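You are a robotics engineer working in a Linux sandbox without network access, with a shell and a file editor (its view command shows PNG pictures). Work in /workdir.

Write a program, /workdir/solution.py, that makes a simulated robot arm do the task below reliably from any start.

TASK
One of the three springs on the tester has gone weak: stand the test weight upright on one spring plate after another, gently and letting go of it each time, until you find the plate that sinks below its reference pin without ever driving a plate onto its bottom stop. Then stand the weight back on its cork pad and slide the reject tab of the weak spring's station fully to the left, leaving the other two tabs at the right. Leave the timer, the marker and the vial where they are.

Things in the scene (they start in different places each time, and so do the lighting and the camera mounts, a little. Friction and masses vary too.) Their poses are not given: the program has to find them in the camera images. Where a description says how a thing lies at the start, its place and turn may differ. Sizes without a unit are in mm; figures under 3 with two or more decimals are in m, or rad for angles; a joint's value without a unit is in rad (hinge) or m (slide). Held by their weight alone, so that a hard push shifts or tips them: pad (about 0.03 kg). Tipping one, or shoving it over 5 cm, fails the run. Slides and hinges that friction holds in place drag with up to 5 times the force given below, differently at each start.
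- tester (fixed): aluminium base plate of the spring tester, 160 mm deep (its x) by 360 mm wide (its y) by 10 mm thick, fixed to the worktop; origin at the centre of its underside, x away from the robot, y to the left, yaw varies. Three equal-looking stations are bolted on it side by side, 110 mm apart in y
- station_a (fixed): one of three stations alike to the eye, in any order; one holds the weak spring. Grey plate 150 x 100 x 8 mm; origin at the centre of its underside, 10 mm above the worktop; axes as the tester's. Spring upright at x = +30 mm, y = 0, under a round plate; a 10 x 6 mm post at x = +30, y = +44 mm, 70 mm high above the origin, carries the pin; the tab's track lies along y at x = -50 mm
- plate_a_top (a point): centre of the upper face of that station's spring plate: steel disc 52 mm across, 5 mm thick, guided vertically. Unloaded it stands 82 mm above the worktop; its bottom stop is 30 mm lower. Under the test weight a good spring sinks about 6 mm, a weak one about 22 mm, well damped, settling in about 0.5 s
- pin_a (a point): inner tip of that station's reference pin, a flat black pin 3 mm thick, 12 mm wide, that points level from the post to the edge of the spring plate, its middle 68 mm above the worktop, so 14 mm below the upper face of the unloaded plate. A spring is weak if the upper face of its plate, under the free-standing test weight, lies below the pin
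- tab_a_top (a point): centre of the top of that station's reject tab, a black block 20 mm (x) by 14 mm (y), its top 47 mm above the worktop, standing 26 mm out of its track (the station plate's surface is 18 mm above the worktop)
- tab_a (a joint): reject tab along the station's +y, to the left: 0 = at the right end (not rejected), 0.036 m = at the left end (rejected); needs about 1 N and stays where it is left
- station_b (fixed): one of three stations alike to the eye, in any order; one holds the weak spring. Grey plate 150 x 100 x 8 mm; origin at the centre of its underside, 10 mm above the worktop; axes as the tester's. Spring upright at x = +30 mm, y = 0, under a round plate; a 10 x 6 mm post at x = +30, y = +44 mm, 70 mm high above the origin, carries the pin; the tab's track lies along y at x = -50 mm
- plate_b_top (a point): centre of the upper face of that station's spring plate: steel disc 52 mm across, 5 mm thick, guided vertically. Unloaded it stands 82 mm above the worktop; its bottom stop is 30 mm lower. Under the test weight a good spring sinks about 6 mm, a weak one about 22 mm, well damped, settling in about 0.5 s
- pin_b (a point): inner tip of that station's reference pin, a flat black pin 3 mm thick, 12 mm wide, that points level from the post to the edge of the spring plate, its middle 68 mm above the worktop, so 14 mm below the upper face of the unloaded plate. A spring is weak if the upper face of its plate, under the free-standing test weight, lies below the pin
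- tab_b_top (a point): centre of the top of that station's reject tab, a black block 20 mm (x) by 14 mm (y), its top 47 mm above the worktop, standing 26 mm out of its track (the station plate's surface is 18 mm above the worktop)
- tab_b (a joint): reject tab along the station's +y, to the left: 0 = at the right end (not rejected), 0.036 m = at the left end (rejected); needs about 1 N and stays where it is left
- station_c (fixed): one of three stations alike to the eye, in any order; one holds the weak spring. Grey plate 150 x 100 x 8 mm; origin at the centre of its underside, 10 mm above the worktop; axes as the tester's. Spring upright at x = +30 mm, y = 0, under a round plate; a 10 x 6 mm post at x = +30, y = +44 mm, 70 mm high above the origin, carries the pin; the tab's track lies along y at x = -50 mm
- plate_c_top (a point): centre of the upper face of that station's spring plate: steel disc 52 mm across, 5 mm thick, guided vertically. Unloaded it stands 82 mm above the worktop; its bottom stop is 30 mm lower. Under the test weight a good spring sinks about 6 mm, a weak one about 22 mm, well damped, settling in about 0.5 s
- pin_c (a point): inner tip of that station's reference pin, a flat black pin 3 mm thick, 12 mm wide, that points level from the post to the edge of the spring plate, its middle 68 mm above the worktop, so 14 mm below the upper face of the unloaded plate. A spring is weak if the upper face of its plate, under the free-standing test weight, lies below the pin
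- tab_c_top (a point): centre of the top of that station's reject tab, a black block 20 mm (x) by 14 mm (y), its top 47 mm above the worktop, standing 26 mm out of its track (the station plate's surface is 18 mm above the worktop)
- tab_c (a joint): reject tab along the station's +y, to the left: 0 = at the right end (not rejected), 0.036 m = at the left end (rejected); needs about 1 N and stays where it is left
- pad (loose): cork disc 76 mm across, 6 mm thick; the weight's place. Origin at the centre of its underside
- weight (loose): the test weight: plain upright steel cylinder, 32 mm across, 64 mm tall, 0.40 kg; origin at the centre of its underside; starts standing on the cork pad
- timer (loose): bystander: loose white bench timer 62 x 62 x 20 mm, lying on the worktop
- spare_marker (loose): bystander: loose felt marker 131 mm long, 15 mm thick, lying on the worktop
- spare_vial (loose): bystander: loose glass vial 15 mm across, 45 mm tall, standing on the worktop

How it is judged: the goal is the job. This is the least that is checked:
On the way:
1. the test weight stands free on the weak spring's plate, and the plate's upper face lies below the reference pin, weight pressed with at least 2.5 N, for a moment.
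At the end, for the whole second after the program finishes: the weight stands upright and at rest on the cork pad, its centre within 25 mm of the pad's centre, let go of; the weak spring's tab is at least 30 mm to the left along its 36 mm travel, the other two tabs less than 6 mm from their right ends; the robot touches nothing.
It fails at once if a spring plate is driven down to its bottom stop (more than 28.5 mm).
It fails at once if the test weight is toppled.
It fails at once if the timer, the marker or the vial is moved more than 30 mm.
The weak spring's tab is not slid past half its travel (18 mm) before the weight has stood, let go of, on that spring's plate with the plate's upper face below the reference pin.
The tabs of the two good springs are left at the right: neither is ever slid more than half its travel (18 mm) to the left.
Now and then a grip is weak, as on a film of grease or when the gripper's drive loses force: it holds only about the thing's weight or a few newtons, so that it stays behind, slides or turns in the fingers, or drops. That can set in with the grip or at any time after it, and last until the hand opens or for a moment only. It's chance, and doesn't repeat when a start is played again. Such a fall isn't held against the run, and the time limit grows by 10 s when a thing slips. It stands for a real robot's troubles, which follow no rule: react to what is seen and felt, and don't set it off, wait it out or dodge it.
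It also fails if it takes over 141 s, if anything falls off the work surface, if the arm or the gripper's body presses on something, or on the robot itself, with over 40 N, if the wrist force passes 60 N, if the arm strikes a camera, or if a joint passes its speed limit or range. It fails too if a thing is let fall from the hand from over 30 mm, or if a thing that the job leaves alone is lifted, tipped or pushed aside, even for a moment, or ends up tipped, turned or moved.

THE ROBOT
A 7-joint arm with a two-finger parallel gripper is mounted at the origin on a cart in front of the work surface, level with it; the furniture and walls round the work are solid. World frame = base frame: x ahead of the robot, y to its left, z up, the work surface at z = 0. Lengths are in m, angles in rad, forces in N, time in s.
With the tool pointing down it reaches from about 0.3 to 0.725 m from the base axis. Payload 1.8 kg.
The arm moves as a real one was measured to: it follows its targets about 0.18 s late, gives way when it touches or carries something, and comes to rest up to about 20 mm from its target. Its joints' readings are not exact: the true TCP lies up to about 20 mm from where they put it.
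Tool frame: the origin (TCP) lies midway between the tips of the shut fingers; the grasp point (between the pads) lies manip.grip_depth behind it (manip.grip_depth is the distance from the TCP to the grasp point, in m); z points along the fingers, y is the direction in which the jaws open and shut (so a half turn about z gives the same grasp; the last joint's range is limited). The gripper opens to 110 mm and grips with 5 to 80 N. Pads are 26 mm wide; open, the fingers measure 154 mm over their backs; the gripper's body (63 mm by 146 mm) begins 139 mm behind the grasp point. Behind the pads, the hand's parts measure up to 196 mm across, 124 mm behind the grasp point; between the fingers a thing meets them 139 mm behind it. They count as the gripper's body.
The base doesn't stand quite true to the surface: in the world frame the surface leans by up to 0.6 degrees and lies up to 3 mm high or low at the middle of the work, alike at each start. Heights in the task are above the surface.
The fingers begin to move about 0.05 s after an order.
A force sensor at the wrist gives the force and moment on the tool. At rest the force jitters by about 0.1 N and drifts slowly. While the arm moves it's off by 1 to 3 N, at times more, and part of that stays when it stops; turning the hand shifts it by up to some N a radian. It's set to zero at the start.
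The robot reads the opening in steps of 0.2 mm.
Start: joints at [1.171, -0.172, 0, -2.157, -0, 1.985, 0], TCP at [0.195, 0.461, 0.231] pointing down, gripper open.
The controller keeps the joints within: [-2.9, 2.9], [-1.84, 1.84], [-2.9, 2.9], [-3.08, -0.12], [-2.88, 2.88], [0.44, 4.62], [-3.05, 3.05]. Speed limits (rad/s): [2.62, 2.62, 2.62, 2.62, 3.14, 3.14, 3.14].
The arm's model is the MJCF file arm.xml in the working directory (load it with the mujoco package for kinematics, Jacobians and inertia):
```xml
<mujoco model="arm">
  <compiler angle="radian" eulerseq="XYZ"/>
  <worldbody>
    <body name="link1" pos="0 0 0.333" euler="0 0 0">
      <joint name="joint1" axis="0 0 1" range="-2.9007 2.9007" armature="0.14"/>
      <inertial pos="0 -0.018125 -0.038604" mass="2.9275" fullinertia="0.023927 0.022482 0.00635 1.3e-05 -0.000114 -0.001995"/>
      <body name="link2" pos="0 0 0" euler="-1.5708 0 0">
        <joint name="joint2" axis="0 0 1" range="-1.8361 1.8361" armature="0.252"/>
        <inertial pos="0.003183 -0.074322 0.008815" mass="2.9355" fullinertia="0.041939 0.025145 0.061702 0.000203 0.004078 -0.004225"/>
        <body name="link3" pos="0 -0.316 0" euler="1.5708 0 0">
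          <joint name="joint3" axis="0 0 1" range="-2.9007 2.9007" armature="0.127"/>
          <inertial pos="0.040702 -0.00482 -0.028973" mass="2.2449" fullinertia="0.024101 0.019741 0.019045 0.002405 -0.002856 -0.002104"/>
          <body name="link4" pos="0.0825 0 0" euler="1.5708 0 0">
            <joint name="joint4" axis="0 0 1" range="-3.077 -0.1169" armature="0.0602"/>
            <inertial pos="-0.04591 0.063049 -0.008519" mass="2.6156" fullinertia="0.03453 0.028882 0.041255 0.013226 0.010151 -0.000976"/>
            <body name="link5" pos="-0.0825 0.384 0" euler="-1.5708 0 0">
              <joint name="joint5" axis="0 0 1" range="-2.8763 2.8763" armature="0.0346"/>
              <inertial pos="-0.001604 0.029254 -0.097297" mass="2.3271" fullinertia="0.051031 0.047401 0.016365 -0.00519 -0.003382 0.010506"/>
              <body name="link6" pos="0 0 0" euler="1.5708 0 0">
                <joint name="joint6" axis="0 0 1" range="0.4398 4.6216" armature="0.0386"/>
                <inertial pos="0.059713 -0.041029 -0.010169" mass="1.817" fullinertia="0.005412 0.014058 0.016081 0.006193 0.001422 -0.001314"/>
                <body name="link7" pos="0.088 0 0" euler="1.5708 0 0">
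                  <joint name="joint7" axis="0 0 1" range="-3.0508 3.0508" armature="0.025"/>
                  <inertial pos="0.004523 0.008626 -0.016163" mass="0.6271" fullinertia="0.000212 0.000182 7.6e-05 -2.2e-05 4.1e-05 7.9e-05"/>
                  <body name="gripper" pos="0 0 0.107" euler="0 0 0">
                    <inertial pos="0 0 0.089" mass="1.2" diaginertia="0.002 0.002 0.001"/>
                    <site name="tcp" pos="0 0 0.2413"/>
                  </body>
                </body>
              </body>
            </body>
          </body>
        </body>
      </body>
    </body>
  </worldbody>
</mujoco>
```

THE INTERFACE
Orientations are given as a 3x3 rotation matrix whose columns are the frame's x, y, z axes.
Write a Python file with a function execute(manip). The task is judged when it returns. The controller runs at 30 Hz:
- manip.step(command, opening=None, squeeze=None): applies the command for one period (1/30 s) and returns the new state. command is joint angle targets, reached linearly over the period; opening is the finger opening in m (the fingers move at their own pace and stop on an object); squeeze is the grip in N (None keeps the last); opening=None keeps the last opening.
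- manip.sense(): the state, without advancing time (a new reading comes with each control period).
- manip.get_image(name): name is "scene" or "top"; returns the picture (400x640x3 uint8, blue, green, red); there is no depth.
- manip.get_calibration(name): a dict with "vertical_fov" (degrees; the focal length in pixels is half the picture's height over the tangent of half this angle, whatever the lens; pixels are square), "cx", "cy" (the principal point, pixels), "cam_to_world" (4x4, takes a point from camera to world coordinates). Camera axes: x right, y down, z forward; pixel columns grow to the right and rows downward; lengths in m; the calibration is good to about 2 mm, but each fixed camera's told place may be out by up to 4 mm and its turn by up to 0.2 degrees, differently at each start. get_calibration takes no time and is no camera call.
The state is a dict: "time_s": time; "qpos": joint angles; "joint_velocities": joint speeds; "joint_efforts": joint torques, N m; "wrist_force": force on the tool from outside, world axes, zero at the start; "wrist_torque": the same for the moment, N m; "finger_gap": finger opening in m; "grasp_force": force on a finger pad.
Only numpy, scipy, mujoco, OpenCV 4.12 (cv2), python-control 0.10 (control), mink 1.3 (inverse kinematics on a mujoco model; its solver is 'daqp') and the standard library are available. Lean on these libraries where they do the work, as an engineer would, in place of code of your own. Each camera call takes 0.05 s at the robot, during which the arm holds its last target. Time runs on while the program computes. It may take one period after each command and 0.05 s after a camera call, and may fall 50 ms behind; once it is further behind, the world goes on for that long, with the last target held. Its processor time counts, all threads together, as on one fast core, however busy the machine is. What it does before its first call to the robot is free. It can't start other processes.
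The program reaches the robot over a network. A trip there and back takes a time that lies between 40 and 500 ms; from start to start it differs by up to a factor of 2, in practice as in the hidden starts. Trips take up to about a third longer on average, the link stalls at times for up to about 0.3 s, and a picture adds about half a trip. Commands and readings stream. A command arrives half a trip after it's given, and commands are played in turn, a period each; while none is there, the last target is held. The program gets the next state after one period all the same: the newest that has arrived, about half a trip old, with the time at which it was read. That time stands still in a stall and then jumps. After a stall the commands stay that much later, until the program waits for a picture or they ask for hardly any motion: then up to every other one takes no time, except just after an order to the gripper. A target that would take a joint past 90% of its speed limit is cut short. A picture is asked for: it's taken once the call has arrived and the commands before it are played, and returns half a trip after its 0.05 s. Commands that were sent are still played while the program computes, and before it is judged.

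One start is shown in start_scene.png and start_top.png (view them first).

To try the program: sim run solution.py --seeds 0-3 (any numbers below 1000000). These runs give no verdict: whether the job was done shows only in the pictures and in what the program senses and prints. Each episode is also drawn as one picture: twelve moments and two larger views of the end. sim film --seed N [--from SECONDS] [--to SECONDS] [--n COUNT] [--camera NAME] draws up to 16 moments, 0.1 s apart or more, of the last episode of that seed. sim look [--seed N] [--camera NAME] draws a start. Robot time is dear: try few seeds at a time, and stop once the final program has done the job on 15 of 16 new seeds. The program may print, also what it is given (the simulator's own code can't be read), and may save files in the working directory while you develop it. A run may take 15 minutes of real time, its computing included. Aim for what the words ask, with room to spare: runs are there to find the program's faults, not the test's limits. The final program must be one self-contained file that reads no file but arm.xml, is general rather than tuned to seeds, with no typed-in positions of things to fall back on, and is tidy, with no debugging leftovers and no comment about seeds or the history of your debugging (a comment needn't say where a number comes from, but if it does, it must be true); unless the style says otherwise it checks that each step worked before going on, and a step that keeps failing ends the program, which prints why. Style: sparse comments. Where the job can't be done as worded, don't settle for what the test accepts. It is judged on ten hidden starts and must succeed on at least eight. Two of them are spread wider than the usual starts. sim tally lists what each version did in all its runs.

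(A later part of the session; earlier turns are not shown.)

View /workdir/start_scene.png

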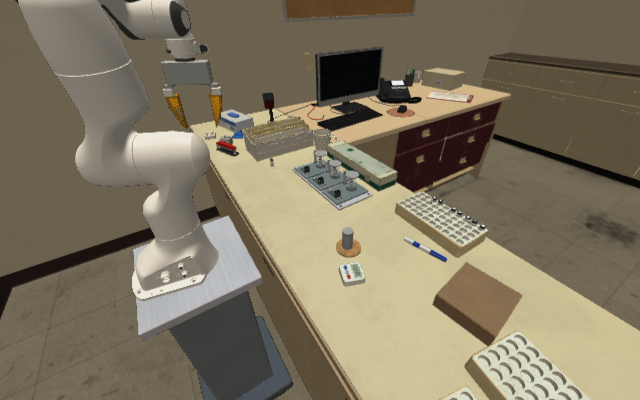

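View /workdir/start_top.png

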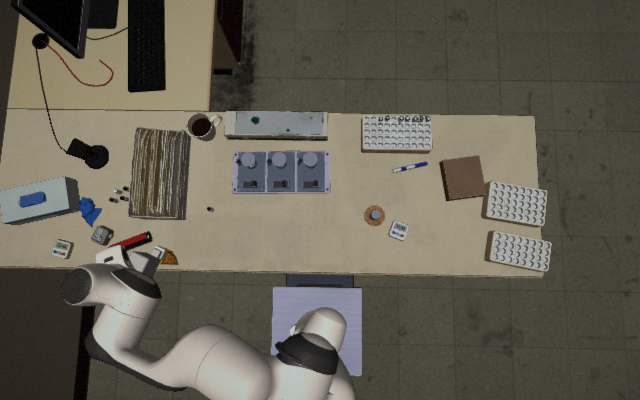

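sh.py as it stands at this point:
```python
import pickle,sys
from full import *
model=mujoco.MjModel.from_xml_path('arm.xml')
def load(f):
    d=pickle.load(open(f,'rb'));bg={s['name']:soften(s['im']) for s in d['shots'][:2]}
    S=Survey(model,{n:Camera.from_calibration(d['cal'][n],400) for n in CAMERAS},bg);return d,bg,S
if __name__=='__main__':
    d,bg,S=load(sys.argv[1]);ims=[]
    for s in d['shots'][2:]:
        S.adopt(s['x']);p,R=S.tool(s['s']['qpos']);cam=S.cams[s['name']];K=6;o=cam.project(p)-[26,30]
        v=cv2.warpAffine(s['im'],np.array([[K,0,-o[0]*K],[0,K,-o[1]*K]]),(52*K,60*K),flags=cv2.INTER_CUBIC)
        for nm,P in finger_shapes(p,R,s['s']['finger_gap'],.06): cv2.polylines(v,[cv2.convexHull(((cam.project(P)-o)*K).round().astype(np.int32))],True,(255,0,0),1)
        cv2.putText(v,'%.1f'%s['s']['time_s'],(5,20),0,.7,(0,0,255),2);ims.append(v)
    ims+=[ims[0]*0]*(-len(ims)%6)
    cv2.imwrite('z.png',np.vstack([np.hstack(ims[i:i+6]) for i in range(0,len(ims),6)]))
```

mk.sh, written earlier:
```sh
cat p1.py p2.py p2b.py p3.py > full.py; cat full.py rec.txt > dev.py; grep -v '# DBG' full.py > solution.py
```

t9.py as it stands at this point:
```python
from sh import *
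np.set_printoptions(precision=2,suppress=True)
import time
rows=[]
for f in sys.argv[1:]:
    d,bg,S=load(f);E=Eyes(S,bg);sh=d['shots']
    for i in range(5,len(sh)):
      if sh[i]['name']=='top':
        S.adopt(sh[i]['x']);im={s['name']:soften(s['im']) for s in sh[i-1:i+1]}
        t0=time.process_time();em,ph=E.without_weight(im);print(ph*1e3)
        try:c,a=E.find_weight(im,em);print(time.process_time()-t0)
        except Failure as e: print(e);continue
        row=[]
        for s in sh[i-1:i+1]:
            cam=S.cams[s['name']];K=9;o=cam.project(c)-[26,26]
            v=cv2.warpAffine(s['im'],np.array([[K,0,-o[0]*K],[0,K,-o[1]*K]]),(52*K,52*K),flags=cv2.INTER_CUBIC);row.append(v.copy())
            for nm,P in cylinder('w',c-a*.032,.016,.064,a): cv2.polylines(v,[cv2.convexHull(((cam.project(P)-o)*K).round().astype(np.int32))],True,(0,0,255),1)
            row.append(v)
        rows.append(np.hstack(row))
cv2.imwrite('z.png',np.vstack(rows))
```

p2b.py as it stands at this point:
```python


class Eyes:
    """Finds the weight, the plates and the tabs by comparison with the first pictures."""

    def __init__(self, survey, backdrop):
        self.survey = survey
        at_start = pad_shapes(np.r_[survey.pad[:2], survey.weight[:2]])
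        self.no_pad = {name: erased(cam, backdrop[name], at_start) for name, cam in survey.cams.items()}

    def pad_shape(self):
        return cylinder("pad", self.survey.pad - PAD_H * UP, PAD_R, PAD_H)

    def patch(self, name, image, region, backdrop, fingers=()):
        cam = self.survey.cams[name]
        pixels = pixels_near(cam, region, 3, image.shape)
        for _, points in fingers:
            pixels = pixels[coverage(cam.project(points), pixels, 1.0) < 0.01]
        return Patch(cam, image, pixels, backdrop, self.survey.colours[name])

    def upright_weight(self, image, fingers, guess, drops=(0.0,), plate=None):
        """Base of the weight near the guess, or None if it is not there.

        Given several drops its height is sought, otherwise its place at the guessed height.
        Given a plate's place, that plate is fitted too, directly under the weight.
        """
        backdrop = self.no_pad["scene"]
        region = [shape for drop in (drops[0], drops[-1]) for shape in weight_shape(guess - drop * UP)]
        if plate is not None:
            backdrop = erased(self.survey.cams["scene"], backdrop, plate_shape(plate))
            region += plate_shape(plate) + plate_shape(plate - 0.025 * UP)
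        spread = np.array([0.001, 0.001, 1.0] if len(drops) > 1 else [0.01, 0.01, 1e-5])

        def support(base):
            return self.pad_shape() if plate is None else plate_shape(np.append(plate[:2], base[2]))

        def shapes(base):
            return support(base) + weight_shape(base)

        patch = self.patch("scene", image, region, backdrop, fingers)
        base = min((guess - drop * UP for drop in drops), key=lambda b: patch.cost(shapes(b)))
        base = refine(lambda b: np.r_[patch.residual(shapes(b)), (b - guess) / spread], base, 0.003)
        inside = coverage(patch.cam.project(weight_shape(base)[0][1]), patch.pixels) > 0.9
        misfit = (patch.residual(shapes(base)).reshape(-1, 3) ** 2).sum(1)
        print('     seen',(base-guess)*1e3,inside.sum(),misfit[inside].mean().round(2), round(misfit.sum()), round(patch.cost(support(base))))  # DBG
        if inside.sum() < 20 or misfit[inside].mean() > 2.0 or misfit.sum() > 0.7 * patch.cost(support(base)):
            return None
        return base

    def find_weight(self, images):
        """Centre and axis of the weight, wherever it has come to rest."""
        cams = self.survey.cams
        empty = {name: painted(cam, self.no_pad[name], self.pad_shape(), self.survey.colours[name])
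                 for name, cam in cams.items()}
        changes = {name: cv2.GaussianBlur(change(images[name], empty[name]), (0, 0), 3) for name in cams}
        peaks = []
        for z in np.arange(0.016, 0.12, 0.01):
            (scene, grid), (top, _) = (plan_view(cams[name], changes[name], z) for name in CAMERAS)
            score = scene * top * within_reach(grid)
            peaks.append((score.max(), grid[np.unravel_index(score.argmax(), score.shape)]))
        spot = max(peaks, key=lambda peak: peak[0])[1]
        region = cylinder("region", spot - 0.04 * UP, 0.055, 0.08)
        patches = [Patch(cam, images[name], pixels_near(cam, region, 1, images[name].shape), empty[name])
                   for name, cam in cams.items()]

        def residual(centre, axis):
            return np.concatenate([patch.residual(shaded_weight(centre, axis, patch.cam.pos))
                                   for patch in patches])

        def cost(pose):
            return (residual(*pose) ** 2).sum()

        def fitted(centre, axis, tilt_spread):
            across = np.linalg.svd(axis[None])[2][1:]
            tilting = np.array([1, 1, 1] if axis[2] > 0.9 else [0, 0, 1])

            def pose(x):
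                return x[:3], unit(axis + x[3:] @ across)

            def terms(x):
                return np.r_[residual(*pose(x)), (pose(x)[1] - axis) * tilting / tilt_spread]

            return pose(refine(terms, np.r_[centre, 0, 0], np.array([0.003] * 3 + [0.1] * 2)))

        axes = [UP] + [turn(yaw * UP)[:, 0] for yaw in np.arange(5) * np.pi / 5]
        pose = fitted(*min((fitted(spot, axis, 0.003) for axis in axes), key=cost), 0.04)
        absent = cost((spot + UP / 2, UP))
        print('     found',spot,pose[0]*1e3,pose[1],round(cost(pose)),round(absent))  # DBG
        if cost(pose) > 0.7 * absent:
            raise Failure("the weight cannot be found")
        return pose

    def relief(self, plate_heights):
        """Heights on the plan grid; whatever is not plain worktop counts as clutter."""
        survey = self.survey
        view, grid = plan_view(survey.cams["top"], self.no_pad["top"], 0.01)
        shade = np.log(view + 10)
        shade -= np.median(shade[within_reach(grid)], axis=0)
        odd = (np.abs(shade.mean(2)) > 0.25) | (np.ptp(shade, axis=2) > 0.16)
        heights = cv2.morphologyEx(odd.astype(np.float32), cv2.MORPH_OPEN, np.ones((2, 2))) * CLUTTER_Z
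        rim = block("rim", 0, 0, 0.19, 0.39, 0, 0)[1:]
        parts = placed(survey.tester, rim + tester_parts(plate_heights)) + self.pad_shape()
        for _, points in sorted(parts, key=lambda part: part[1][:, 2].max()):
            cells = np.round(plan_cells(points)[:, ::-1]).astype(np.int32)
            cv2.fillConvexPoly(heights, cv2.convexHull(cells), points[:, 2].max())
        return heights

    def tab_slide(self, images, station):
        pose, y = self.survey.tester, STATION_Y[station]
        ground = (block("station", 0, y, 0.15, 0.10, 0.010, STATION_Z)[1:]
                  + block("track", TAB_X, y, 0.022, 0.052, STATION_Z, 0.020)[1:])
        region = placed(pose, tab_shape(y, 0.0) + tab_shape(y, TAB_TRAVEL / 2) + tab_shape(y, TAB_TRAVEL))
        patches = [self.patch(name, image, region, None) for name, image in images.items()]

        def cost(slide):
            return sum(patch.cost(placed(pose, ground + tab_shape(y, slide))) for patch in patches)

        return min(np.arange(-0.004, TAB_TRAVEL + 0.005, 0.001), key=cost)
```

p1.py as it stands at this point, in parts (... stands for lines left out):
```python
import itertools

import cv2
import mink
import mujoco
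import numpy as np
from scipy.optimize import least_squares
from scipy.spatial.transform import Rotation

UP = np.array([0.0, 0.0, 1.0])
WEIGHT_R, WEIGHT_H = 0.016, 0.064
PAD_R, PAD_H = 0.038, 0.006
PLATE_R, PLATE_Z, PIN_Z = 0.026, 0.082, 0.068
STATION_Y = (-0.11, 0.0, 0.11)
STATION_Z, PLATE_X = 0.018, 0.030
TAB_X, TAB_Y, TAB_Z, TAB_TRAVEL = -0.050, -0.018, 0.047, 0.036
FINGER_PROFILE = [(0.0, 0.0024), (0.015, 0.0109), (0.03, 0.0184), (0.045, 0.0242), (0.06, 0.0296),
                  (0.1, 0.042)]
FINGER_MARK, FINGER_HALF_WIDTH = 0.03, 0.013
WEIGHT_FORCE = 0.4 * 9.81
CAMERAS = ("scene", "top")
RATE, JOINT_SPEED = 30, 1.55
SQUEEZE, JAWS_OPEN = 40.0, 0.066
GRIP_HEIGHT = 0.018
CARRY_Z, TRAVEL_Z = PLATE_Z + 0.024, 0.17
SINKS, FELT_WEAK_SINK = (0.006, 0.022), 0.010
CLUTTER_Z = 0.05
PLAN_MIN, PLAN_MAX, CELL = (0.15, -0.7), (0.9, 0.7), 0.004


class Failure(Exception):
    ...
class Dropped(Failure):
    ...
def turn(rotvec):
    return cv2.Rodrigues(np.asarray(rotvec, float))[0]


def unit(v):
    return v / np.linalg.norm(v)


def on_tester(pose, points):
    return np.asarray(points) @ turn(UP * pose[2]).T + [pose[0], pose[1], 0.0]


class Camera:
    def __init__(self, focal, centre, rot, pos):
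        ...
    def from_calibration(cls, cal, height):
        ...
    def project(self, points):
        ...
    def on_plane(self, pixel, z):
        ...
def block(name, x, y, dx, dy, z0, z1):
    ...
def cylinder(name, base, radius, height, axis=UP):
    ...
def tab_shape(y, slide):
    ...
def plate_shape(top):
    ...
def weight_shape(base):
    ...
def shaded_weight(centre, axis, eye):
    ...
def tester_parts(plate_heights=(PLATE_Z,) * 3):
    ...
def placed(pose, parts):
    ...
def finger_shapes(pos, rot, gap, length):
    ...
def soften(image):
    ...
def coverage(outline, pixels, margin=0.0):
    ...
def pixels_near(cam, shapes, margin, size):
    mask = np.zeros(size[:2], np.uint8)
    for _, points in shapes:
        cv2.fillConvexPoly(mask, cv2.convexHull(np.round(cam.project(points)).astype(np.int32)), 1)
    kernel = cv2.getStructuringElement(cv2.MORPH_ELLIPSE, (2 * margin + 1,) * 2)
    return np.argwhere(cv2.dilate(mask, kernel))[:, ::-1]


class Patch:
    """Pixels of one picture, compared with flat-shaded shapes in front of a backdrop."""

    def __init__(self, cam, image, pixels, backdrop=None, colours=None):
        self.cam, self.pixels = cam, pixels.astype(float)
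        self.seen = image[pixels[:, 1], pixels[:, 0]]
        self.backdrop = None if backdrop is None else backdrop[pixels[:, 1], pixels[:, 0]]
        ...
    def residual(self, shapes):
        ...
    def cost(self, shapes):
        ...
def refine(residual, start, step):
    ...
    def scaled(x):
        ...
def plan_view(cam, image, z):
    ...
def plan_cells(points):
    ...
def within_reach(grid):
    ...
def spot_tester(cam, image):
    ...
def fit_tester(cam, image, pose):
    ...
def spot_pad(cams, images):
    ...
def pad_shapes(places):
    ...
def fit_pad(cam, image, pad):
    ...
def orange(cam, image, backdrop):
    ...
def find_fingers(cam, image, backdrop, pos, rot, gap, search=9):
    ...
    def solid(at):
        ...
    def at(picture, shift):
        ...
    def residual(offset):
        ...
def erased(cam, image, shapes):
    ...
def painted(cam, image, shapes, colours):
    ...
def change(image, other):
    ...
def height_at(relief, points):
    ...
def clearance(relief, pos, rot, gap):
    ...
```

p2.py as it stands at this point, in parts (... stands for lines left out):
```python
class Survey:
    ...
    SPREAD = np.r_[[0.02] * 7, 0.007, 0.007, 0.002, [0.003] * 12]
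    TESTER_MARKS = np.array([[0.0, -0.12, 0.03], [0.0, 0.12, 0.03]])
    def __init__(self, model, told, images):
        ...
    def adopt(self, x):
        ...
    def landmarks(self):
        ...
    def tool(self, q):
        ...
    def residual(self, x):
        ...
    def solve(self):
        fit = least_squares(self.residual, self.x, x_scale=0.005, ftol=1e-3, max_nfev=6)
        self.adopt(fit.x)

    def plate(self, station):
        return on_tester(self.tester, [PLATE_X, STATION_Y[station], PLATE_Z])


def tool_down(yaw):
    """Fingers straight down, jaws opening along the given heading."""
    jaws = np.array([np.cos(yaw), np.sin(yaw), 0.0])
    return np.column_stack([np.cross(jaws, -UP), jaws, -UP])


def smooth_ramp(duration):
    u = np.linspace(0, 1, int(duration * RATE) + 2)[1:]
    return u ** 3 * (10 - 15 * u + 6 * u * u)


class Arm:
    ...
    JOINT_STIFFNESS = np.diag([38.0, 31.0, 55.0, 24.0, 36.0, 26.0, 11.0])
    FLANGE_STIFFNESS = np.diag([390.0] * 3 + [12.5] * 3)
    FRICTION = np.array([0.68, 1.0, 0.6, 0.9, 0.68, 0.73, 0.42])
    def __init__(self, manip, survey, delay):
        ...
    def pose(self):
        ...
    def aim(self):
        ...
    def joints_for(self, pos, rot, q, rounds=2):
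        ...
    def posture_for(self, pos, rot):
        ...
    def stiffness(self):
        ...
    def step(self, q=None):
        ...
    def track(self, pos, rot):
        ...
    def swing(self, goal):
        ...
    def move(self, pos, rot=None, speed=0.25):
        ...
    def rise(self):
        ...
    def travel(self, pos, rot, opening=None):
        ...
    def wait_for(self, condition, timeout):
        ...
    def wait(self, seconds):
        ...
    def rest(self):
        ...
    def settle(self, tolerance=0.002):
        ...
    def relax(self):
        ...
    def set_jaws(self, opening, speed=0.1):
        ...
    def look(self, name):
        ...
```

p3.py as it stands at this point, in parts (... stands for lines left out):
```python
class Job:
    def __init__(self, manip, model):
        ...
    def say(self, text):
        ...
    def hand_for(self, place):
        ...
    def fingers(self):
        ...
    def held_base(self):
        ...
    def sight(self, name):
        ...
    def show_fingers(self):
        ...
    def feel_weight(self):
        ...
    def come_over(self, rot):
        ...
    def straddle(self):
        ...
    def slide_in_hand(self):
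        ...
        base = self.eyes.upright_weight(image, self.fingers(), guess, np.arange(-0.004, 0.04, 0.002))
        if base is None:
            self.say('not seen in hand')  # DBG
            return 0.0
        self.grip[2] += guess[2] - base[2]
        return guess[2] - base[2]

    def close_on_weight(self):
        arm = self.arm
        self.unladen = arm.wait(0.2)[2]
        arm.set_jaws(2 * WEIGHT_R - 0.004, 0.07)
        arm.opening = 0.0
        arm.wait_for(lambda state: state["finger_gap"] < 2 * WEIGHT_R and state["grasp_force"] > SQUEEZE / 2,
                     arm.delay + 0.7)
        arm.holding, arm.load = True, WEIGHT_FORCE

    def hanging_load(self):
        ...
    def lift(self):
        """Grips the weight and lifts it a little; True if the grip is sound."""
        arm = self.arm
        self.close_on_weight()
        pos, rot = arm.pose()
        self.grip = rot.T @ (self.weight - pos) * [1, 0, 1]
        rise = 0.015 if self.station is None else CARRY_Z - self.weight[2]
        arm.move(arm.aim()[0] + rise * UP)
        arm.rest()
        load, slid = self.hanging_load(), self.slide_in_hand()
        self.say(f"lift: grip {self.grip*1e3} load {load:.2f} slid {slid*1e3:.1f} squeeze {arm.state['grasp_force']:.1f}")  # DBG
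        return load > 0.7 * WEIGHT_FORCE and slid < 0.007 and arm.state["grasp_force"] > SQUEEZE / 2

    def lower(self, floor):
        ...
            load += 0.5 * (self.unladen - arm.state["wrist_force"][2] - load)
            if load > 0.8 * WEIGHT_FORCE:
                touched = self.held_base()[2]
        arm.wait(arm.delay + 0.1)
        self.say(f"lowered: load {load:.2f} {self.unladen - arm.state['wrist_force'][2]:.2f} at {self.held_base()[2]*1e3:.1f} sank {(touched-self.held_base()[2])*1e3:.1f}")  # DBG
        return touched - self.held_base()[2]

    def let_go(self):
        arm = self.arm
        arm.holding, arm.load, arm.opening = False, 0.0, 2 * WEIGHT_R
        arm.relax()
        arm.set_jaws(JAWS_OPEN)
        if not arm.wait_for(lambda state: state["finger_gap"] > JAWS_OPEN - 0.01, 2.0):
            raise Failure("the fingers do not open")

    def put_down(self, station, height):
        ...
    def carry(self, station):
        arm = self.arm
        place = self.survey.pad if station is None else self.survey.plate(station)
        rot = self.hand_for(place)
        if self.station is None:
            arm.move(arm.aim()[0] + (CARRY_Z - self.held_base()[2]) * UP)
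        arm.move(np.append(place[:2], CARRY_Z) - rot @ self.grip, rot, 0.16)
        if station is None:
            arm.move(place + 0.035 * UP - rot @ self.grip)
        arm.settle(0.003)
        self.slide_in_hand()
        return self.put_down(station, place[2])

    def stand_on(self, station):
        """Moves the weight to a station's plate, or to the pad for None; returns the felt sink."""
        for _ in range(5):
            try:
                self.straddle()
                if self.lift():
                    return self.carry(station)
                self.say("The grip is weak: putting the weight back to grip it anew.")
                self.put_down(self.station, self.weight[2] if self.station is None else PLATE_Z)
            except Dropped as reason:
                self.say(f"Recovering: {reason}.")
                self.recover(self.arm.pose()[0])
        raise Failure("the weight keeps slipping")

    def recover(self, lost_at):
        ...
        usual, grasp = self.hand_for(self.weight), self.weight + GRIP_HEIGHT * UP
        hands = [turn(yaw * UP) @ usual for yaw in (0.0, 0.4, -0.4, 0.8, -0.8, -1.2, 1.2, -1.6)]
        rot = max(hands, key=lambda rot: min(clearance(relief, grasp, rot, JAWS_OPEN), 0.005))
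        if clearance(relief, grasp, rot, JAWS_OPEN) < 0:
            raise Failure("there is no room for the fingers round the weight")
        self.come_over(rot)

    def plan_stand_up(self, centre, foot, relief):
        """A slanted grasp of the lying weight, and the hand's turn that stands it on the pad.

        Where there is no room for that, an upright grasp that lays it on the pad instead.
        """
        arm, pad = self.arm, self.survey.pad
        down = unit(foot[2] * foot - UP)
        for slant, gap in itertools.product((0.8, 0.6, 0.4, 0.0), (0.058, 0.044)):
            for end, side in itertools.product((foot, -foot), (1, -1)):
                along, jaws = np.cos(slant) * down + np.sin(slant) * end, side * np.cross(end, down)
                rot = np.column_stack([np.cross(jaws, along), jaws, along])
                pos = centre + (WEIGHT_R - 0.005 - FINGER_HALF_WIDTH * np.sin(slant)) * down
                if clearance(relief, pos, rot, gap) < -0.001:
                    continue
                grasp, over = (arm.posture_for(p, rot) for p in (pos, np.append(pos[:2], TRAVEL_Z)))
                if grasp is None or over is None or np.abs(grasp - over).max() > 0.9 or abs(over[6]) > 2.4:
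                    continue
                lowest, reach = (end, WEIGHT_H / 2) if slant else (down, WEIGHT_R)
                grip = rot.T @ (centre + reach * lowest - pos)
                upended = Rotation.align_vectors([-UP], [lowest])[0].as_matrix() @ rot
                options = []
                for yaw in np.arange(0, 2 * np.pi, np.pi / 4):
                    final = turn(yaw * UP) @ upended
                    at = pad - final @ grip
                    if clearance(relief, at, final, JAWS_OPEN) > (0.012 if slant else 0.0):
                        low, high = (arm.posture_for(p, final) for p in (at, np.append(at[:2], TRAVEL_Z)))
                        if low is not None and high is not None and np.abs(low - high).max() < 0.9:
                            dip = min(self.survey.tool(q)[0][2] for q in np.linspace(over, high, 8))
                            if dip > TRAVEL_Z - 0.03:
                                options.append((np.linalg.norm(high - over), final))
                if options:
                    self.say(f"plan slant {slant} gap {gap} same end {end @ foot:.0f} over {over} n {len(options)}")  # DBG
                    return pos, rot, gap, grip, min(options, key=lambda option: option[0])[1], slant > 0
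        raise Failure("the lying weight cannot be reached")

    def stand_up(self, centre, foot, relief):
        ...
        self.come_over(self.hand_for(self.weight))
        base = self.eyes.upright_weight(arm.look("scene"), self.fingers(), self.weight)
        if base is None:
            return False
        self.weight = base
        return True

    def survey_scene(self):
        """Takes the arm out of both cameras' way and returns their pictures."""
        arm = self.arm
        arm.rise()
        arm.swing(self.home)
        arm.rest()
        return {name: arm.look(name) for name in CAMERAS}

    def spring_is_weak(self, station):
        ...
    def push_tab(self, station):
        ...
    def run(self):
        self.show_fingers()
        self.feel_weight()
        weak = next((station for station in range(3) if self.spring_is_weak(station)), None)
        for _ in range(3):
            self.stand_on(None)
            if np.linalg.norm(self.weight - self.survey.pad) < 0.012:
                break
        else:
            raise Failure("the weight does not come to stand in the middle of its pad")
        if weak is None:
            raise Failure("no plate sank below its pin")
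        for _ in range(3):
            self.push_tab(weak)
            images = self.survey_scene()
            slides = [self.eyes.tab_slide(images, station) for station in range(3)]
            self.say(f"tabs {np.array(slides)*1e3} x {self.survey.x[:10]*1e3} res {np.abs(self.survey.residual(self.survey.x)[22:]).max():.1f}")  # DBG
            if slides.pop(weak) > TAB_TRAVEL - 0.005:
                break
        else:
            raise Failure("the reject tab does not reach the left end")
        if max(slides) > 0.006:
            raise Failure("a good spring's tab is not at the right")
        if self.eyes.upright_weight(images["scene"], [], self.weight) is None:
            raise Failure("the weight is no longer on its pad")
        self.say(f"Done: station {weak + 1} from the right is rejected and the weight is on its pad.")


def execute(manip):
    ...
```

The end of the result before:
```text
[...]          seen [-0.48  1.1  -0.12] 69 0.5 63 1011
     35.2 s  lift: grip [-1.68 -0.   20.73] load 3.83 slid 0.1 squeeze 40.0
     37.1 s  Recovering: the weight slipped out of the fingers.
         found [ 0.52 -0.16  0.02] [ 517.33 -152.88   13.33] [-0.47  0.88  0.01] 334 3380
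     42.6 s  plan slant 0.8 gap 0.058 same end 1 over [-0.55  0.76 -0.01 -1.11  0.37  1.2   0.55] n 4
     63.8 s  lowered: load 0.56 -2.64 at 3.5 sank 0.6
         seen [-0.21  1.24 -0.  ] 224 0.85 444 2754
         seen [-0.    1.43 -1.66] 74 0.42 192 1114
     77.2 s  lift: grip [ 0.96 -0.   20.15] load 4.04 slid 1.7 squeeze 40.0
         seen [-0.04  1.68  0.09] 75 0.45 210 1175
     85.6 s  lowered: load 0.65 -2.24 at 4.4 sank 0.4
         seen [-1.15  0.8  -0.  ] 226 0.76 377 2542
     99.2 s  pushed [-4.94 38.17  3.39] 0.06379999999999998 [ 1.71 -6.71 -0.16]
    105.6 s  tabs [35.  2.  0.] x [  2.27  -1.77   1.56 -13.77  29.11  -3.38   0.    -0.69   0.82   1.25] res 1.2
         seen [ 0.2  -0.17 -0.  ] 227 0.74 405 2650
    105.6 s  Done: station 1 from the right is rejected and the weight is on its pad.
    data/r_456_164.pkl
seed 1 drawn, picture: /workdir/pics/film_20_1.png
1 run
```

```bash
cd /workdir; cp data/r_562_67.pkl data/d3.pkl; sed -i 's/em,ph=E.without_weight(im);print(ph\*1e3)/pass/; s/find_weight(im,em)/find_weight(im)/' t9.py; python t9.py data/d3.pkl
```

View /workdir/z.png

```text
     tester score 0.7650240659713745
     pad score 0.27542907 0.10541038
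     found [0.65 0.08 0.03] [655.14  67.95  23.19] [-0.01  1.    0.02] 702 1968
0.8574841219999998
```

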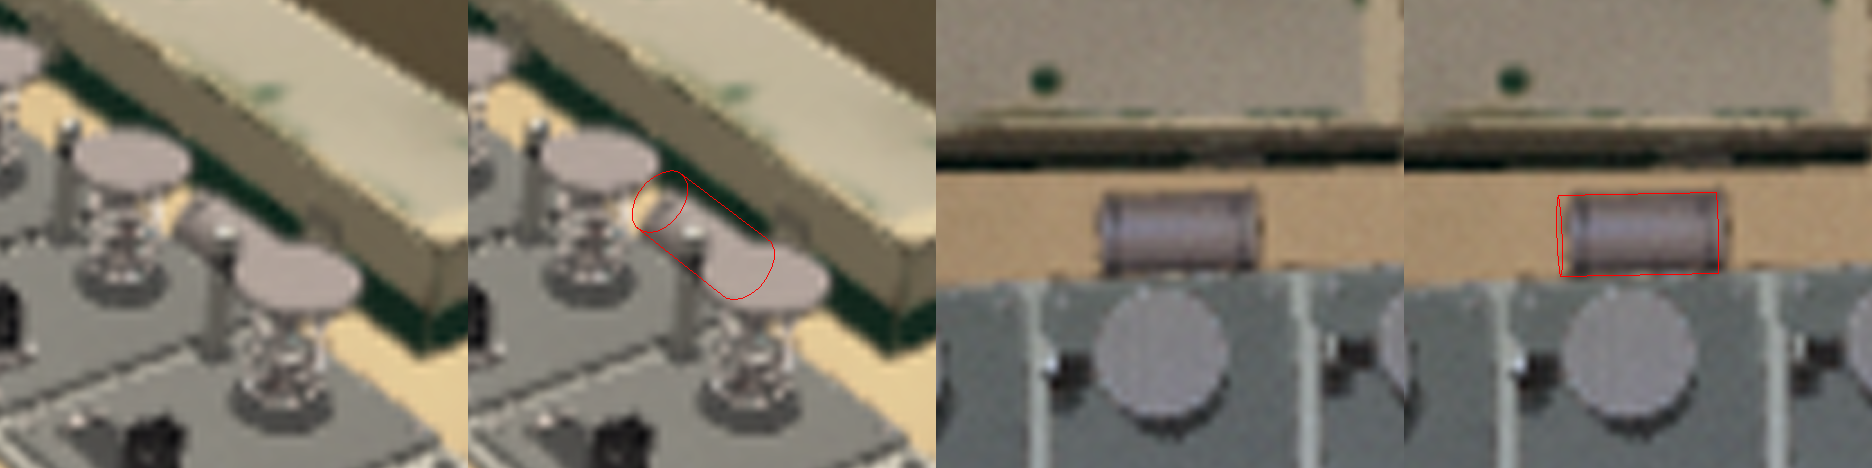

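```bash
cd /workdir; python - <<'E'
s=open('p2b.py').read()
s=s.replace('''        patches = [Patch(cam, images[name], pixels_near(cam, region, 1, images[name].shape), empty[name])
                   for name, cam in cams.items()]
''','''        tall = [part for part in placed(self.survey.tester, tester_parts()) if part[1][:, 2].max() > 0.04]
        view = unit((spot - cams["scene"].pos) * [1, 1, 0])
        nearer = {"scene": [part for part in tall if (spot - part[1].mean(0)) @ view > 0.02], "top": []}
        patches = [Patch(cam, images[name], pixels_clear(cam, region, 1, images[name].shape, nearer[name]),
                         empty[name]) for name, cam in cams.items()]
''')
s=s.replace('''        pixels = pixels_near(cam, region, 3, image.shape)
        for _, points in fingers:
            pixels = pixels[coverage(cam.project(points), pixels, 1.0) < 0.01]
''','''        pixels = pixels_clear(cam, region, 3, image.shape, fingers)
''')
open('p2b.py','w').write(s)
s=open('p1.py').read()
s=s.replace('''class Patch:''','''def pixels_clear(cam, shapes, margin, size, covers):
    pixels = pixels_near(cam, shapes, margin, size)
    for _, points in covers:
        pixels = pixels[coverage(cam.project(points), pixels, 1.0) < 0.01]
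    return pixels


class Patch:''')
s=s.replace("import itertools\n","import itertools\nfrom collections import namedtuple\n")
s=s.replace("SQUEEZE, JAWS_OPEN = 40.0, 0.066\n","SQUEEZE, JAWS_OPEN = 40.0, 0.066\n")
s+='''

# lowest: the point of the weight that it is to be put down on.
Grasp = namedtuple("Grasp", "pos rot width gap lowest upends")


def lying_grasps(centre, foot):
    """Grasps of the lying weight, best first. The slanted ones can stand it up in one go."""
    down = unit(foot[2] * foot - UP)
    across = np.cross(foot, down)
    for slant, room, sign, side in itertools.product((0.8, 0.6, 0.4, 0.0), (0.026, 0.012), (1, -1), (1, -1)):
        along = np.cos(slant) * down + np.sin(slant) * sign * foot
        pos = centre + (WEIGHT_R - 0.005 - FINGER_HALF_WIDTH * np.sin(slant)) * down
        lowest = centre + (sign * foot * WEIGHT_H / 2 if slant else WEIGHT_R * down)
        yield Grasp(pos, hand(along, side * across), 2 * WEIGHT_R, 2 * WEIGHT_R + room, lowest, slant > 0)
    for slant, room, side in itertools.product((0.0, 0.4, -0.4), (0.026, 0.012), (1, -1)):
        along = np.cos(slant) * down + np.sin(slant) * across
        yield Grasp(centre + 0.004 * along, hand(along, side * foot), WEIGHT_H, WEIGHT_H + room,
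                    centre + WEIGHT_R * down, False)
'''
open('p1.py','w').write(s)
s=open('p2.py').read()
s=s.replace('''def tool_down(yaw):
    """Fingers straight down, jaws opening along the given heading."""
    jaws = np.array([np.cos(yaw), np.sin(yaw), 0.0])
    return np.column_stack([np.cross(jaws, -UP), jaws, -UP])


''','')
open('p2.py','w').write(s)
s=open('p1.py').read()
s=s.replace('''def on_tester(''','''def hand(fingers, jaws):
    return np.column_stack([np.cross(jaws, fingers), jaws, fingers])


def tool_down(yaw):
    """Fingers straight down, jaws opening along the given heading."""
    return hand(-UP, np.array([np.cos(yaw), np.sin(yaw), 0.0]))


def on_tester(''')
open('p1.py','w').write(s)

s=open('p3.py').read()
a=s.index("    def plan_stand_up");b=s.index("    def survey_scene")
s=s[:a]+'''    def postures(self, pos, rot):
        """Joint angles at travel height above a pose, if the way down to it is sound."""
        low, high = (self.arm.posture_for(p, rot) for p in (pos, np.append(pos[:2], TRAVEL_Z)))
        if low is None or high is None or np.abs(low - high).max() > 0.9 or abs(high[6]) > 2.7:
            return None
        return high

    def plan_rescue(self, centre, foot, relief):
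        """A grasp of the lying weight that has room, and the hand's attitude over the pad."""
        for grasp in lying_grasps(centre, foot):
            if clearance(relief, grasp.pos, grasp.rot, grasp.gap) < -0.001:
                continue
            start = self.postures(grasp.pos, grasp.rot)
            if start is None:
                continue
            grip = grasp.rot.T @ (grasp.lowest - grasp.pos)
            turned = Rotation.align_vectors([-UP], [grasp.lowest - centre])[0].as_matrix() @ grasp.rot
            options = []
            for yaw in np.arange(8) * np.pi / 4:
                final = turn(yaw * UP) @ turned
                pos = self.survey.pad - final @ grip
                room = clearance(relief, pos, final, grasp.width + JAWS_ROOM)
                end = self.postures(pos, final) if room > (0.012 if grasp.upends else 0.0) else None
                if end is not None and all(self.survey.tool(q)[0][2] > TRAVEL_Z - 0.03
                                           for q in np.linspace(start, end, 8)):
                    options.append((np.linalg.norm(end - start), final))
            if options:
                self.say(f"plan {grasp.rot[:,2]} width {grasp.width} gap {grasp.gap} over {start} n {len(options)}")  # DBG
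                return grasp, grip, min(options, key=lambda option: option[0])[1]
        raise Failure("the lying weight cannot be reached")

    def stand_up(self, centre, foot, relief):
        """Takes the lying weight to the pad; True if it stands there, the fingers over it."""
        arm = self.arm
        ground = float(height_at(relief, centre))
        if abs(centre[2] - WEIGHT_R - ground) < 0.008 and abs(foot[2]) < 0.1:
            centre, foot = np.append(centre[:2], ground + WEIGHT_R), unit(foot * [1, 1, 0])
        grasp, self.grip, final = self.plan_rescue(centre, foot, relief)
        arm.travel(grasp.pos + 0.045 * UP, grasp.rot, grasp.gap)
        arm.settle(0.004)
        self.sight("scene")
        arm.move(grasp.pos, grasp.rot)
        arm.settle(0.0025)
        self.close_on_weight(grasp.width)
        arm.travel(self.survey.pad + 0.02 * UP - final @ self.grip, final)
        arm.settle(0.004)
        self.unladen = arm.wait(0.2)[2] + WEIGHT_FORCE
        self.lower(PAD_H - 0.012)
        self.weight, self.station = np.append(self.held_base()[:2], PAD_H), None
        self.let_go(grasp.width)
        if not grasp.upends:
            return False
        self.come_over(self.hand_for(self.weight))
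        base = self.eyes.upright_weight(arm.look("scene"), self.fingers(), self.weight)
        if base is not None:
            self.weight = base
        return base is not None

'''+s[b:]
s=s.replace("def close_on_weight(self):","def close_on_weight(self, width=2 * WEIGHT_R):").replace("arm.set_jaws(2 * WEIGHT_R - 0.004, 0.07)","arm.set_jaws(width - 0.004, 0.07)").replace('''state["finger_gap"] < 2 * WEIGHT_R and state["grasp_force"] > SQUEEZE / 2,
                     arm.delay + 0.7)''','''state["grasp_force"] > 0.8 * SQUEEZE, arm.delay + 0.7)''')
s=s.replace("def let_go(self):","def let_go(self, width=2 * WEIGHT_R):").replace("False, 0.0, 2 * WEIGHT_R\n","False, 0.0, width\n").replace("arm.set_jaws(JAWS_OPEN)","arm.set_jaws(width + JAWS_ROOM)").replace('> JAWS_OPEN - 0.01, 2.0','> arm.opening - 0.01, 2.0')
s=s.replace("rise = 0.015 if self.station is None else CARRY_Z - self.weight[2]","rise = 0.015 if self.station is None else PLATE_Z + 0.009 - self.weight[2]")
s=s.replace('''        if self.station is None:
            arm.move(arm.aim()[0] + (CARRY_Z - self.held_base()[2]) * UP)
''','''        arm.move(arm.aim()[0] + (CARRY_Z - self.held_base()[2]) * UP)
''')
s=s.replace('''                self.recover(self.arm.pose()[0])
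''','''                self.recover(self.arm.pose()[0])
                if station is None and self.is_on_pad():
                    return 0.0
''')
s=s.replace('''    def stand_on(self, station):''','''    def is_on_pad(self):
        return np.linalg.norm(self.weight - self.survey.pad) < 0.012

    def stand_on(self, station):''').replace("            if np.linalg.norm(self.weight - self.survey.pad) < 0.012:\n","            if self.is_on_pad():\n")
open('p3.py','w').write(s)
s=open('p1.py').read()
s=s.replace("SQUEEZE, JAWS_OPEN = 40.0, 0.066\n","SQUEEZE, JAWS_ROOM = 40.0, 0.034\nJAWS_OPEN = 2 * WEIGHT_R + JAWS_ROOM\n")
open('p1.py','w').write(s)
E
sed -i 's/def c(self):/def c(self,*a):/; s/return close(self)/return close(self,*a)/' inj.txt
sh mk.sh; python t9.py data/d1.pkl data/d2.pkl data/d3.pkl | grep found
(cat dev.py inj.txt; echo "inject({2:(42,7,.045)})") > inj2.py;  (cat dev.py inj.txt; echo "inject({2:(52,7,.045)})") > inj3.py
(sim run inj2.py --seeds 3; sim run inj3.py --seeds 9) | grep -v 'core\|score\|sight'
```

```text
     found [ 0.59 -0.13  0.02] [ 605.76 -132.14   14.32] [ 1.    0.06 -0.01] 424 2255
     found [ 0.54 -0.2   0.05] [ 540.77 -196.4    38.69] [-0.01 -0.02  1.  ] 399 2442
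     found [0.6  0.07 0.07] [604.91  60.41  71.54] [-0.14  0.99  0.  ] 993 2572
     found [0.65 0.08 0.03] [657.43  65.56  14.29] [-0.01  1.    0.02] 174 1593
seed 3: ran (47.85 s, 1.34 s of it while the program computed)
  peaks (forces smoothed over 0.04 s; joint_speed as a share of its limit): {'wrist_N': 4.9, 'joint_speed': 0.51}
  printed:
      1.4 s  trip 0.24 tester [0.56 0.07 0.03] pad [ 0.48 -0.31  0.01]
     11.2 s  touch [-0.01  0.82  2.96]
         seen [ 0.35  1.03 -0.74] 108 0.62 309 1502
     18.6 s  lift: grip [-0.9 -0.  17.3] load 3.92 slid 0.7 squeeze 40.0
         seen [-0.53 -0.35 -0.13] 71 0.44 82 535
     26.7 s  lowered: load 0.72 -0.10 at 75.1 sank 5.8
         seen [ 0.38  0.52 -7.99] 135 0.47 486 1336
     28.6 s  Plate 1 from the right stands 6 mm above its pin.
         seen [-0.57  0.09 -0.21] 73 0.38 71 628
     31.9 s  lift: grip [-0.34 -0.   18.52] load 3.88 slid 0.2 squeeze 40.0
         seen [  4.24  -3.29 -25.68] 80 3.13 724 1024
     36.7 s  not seen in hand
     39.3 s  lowered: load 0.73 0.49 at 97.4 sank 9.6
         seen [ 7.93 -3.28 -1.63] 109 4.2 957 482
     41.2 s  Recovering: the weight is not standing where it was put.
         found [ 0.57 -0.03  0.02] [563.89 -31.06  31.25] [ 0.47  0.88 -0.  ] 233 1101
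    Stopped: the lying weight cannot be reached.
    data/r_562_67.pkl
seed 3 drawn, picture: /workdir/pics/film_21_3.png
1 run
seed 9: ran (92.87 s, 1.64 s of it while the program computed)
  peaks (forces smoothed over 0.04 s; joint_speed as a share of its limit): {'wrist_N': 9.62, 'joint_speed': 0.57}
  printed:
      1.4 s  trip 0.24 tester [0.55 0.02 0.11] pad [ 0.41 -0.24  0.01]
     10.7 s  touch [-0.19  0.26  3.55]
         seen [-0.33  1.48 -1.26] 107 0.31 223 1501
     17.7 s  lift: grip [-0.41 -0.   18.72] load 3.78 slid 1.3 squeeze 40.0
         seen [-0.05  0.1   0.15] 68 0.37 66 399
     25.5 s  lowered: load 0.69 -0.05 at 76.0 sank 5.2
         seen [-0.36  0.58 -7.07] 155 0.39 426 1427
     27.3 s  Plate 1 from the right stands 7 mm above its pin.
         seen [-0.97  0.34  0.  ] 66 0.36 53 538
     30.6 s  lift: grip [-0.05 -0.   19.3 ] load 4.07 slid -0.0 squeeze 40.0
     33.0 s  Recovering: the weight slipped out of the fingers.
         found [0.57 0.   0.08] [589.51   6.53  86.45] [ 0.   -0.01  1.  ] 1066 3033
         seen [ 0.35 -0.4  -5.08] 64 0.26 53 561
     48.6 s  lift: grip [-0.22 -0.   24.22] load 4.07 slid 5.1 squeeze 40.0
         seen [ 1.16 -0.77  0.77] 71 0.39 69 455
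     56.9 s  lowered: load 0.75 0.64 at 60.4 sank 17.1
         seen [ -2.14  -3.36 -24.79] 129 0.39 482 1852
     58.6 s  Plate 2 from the right stands 11 mm below its pin.
         seen [0.01 0.01 0.03] 69 0.34 63 506
     63.2 s  lift: grip [-0.5  -0.   19.64] load 3.97 slid -0.0 squeeze 40.0
         seen [-0.01  1.46 -1.06] 124 0.28 204 1727
     72.3 s  lowered: load -0.47 -1.14 at 2.1 sank 0.7
         seen [-1.75 -1.5  -0.  ] 217 0.37 385 2545
     85.1 s  pushed [-3.37 37.12  2.28] 0.058999999999999976 [ 0.37 -6.9  -0.41]
     91.3 s  tabs [ 1. 36.  3.] x [ -0.81  -4.25   6.35 -12.34  29.85  -7.04   0.     0.22   0.19   0.37] res 0.8
         seen [ 0.05 -0.06 -0.  ] 217 0.37 383 2642
     91.3 s  Done: station 2 from the right is rejected and the weight is on its pad.
    data/r_551_13.pkl
seed 9 drawn, picture: /workdir/pics/film_22_9.png
1 run
```

```bash
cd /workdir; cp data/r_562_67.pkl data/d4.pkl; python sh.py data/d4.pkl >/dev/null; cp z.png za.png; python t9.py data/d4.pkl | grep found; python -c "
import cv2,numpy as np
a=cv2.imread('za.png')[360:720];b=cv2.imread('z.png');cv2.imwrite('z.png',np.vstack([a,b]))
import pickle
np.set_printoptions(precision=2,suppress=True)
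for q,k,s in pickle.load(open('data/d4.pkl','rb'))['log'][::3]:
  if 33<s['time_s']<37: print(round(s['time_s'],2),s['wrist_force'],s['wrist_torque'],round(s['finger_gap'],4),round(s['grasp_force']))"
```

View /workdir/z.png

```text
     found [ 0.57 -0.03  0.02] [563.89 -31.06  31.25] [ 0.47  0.88 -0.  ] 233 1101
33.02 [-0.03  0.24 -3.62] [-0.02  0.07  0.  ] 0.0292 40
33.11 [-0.07  0.21 -3.74] [-0.03  0.09 -0.01] 0.0292 40
33.23 [ 0.09  0.06 -4.02] [-0.06  0.08 -0.01] 0.0292 40
33.32 [ 0.21 -0.9  -3.57] [-0.12  0.04  0.  ] 0.0292 40
33.42 [ 0.   -1.4  -4.28] [-0.17  0.08 -0.01] 0.0292 40
33.52 [ 0.39 -1.29 -3.38] [-0.16  0.07 -0.  ] 0.0292 40
33.63 [ 0.15 -0.21 -4.58] [-0.12  0.06  0.01] 0.0292 40
33.73 [ 1.14 -0.04 -0.68] [-0.06  0.02 -0.  ] 0.0395 0
33.78 [ 0.53  0.15 -0.27] [-0.04  0.05  0.01] 0.0434 0
33.88 [ 0.08 -0.18 -0.81] [-0.25 -0.07 -0.01] 0.0449 1
34.03 [ 0.29 -0.12 -3.47] [0.11 0.02 0.  ] 0.0276 39
34.11 [ 0.24  0.58 -3.98] [ 0.23  0.11 -0.  ] 0.0276 39
34.18 [ 0.1  -1.57 -3.02] [-0.76  0.11  0.  ] 0.0276 39
34.33 [ 0.08 -2.34 -3.22] [-0.95  0.13  0.01] 0.0276 39
34.42 [-0.31 -2.53 -2.8 ] [-0.95  0.16  0.  ] 0.0276 39
34.48 [-0.1 -2.4 -3. ] [-0.95  0.14  0.01] 0.0276 39
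34.62 [-0.23 -2.6  -3.09] [-0.96  0.14  0.  ] 0.0276 39
34.69 [-0.17 -2.62 -2.92] [-0.95  0.15  0.01] 0.0276 39
34.83 [-0.17 -2.58 -3.14] [-0.96  0.13  0.01] 0.0276 39
34.91 [-0.15 -2.49 -3.06] [-0.96  0.14  0.01] 0.0276 39
34.98 [ 0.01 -2.61 -2.74] [-1.03  0.08  0.01] 0.0276 39
35.08 [-0.2  -2.7  -2.97] [-1.05  0.09  0.01] 0.0276 39
35.23 [-0.09 -2.93 -2.89] [-1.1   0.08  0.01] 0.0276 39
35.33 [-0.1  -2.79 -2.95] [-1.07  0.09  0.  ] 0.0276 39
35.41 [-0.04 -2.73 -2.9 ] [-1.08  0.09  0.01] 0.0276 39
35.48 [-0.09 -2.88 -2.86] [-1.07  0.09  0.01] 0.0276 39
35.55 [-0.28 -2.83 -2.77] [-1.08  0.1   0.01] 0.0276 39
35.67 [ 0.25 -3.08 -2.6 ] [-1.15  0.03  0.01] 0.0276 39
35.8 [ 0.13 -3.1  -2.61] [-1.16  0.04  0.01] 0.0276 39
35.88 [ 0.18 -2.93 -2.63] [-1.19  0.03  0.02] 0.0276 39
36.02 [ 0.04 -3.2  -2.58] [-1.18  0.04  0.02] 0.0276 39
36.12 [ 0.22 -3.24 -2.48] [-1.24  0.03  0.02] 0.0276 39
36.73 [-0.07 -3.14 -2.35] [-1.23  0.08  0.01] 0.0276 39
36.85 [-0.13 -3.08 -2.46] [-1.23  0.08  0.02] 0.0276 39
36.95 [-0.13 -3.04 -2.51] [-1.22  0.09  0.02] 0.0276 39
36.95 [-0.13 -3.04 -2.51] [-1.22  0.09  0.02] 0.0276 39
```

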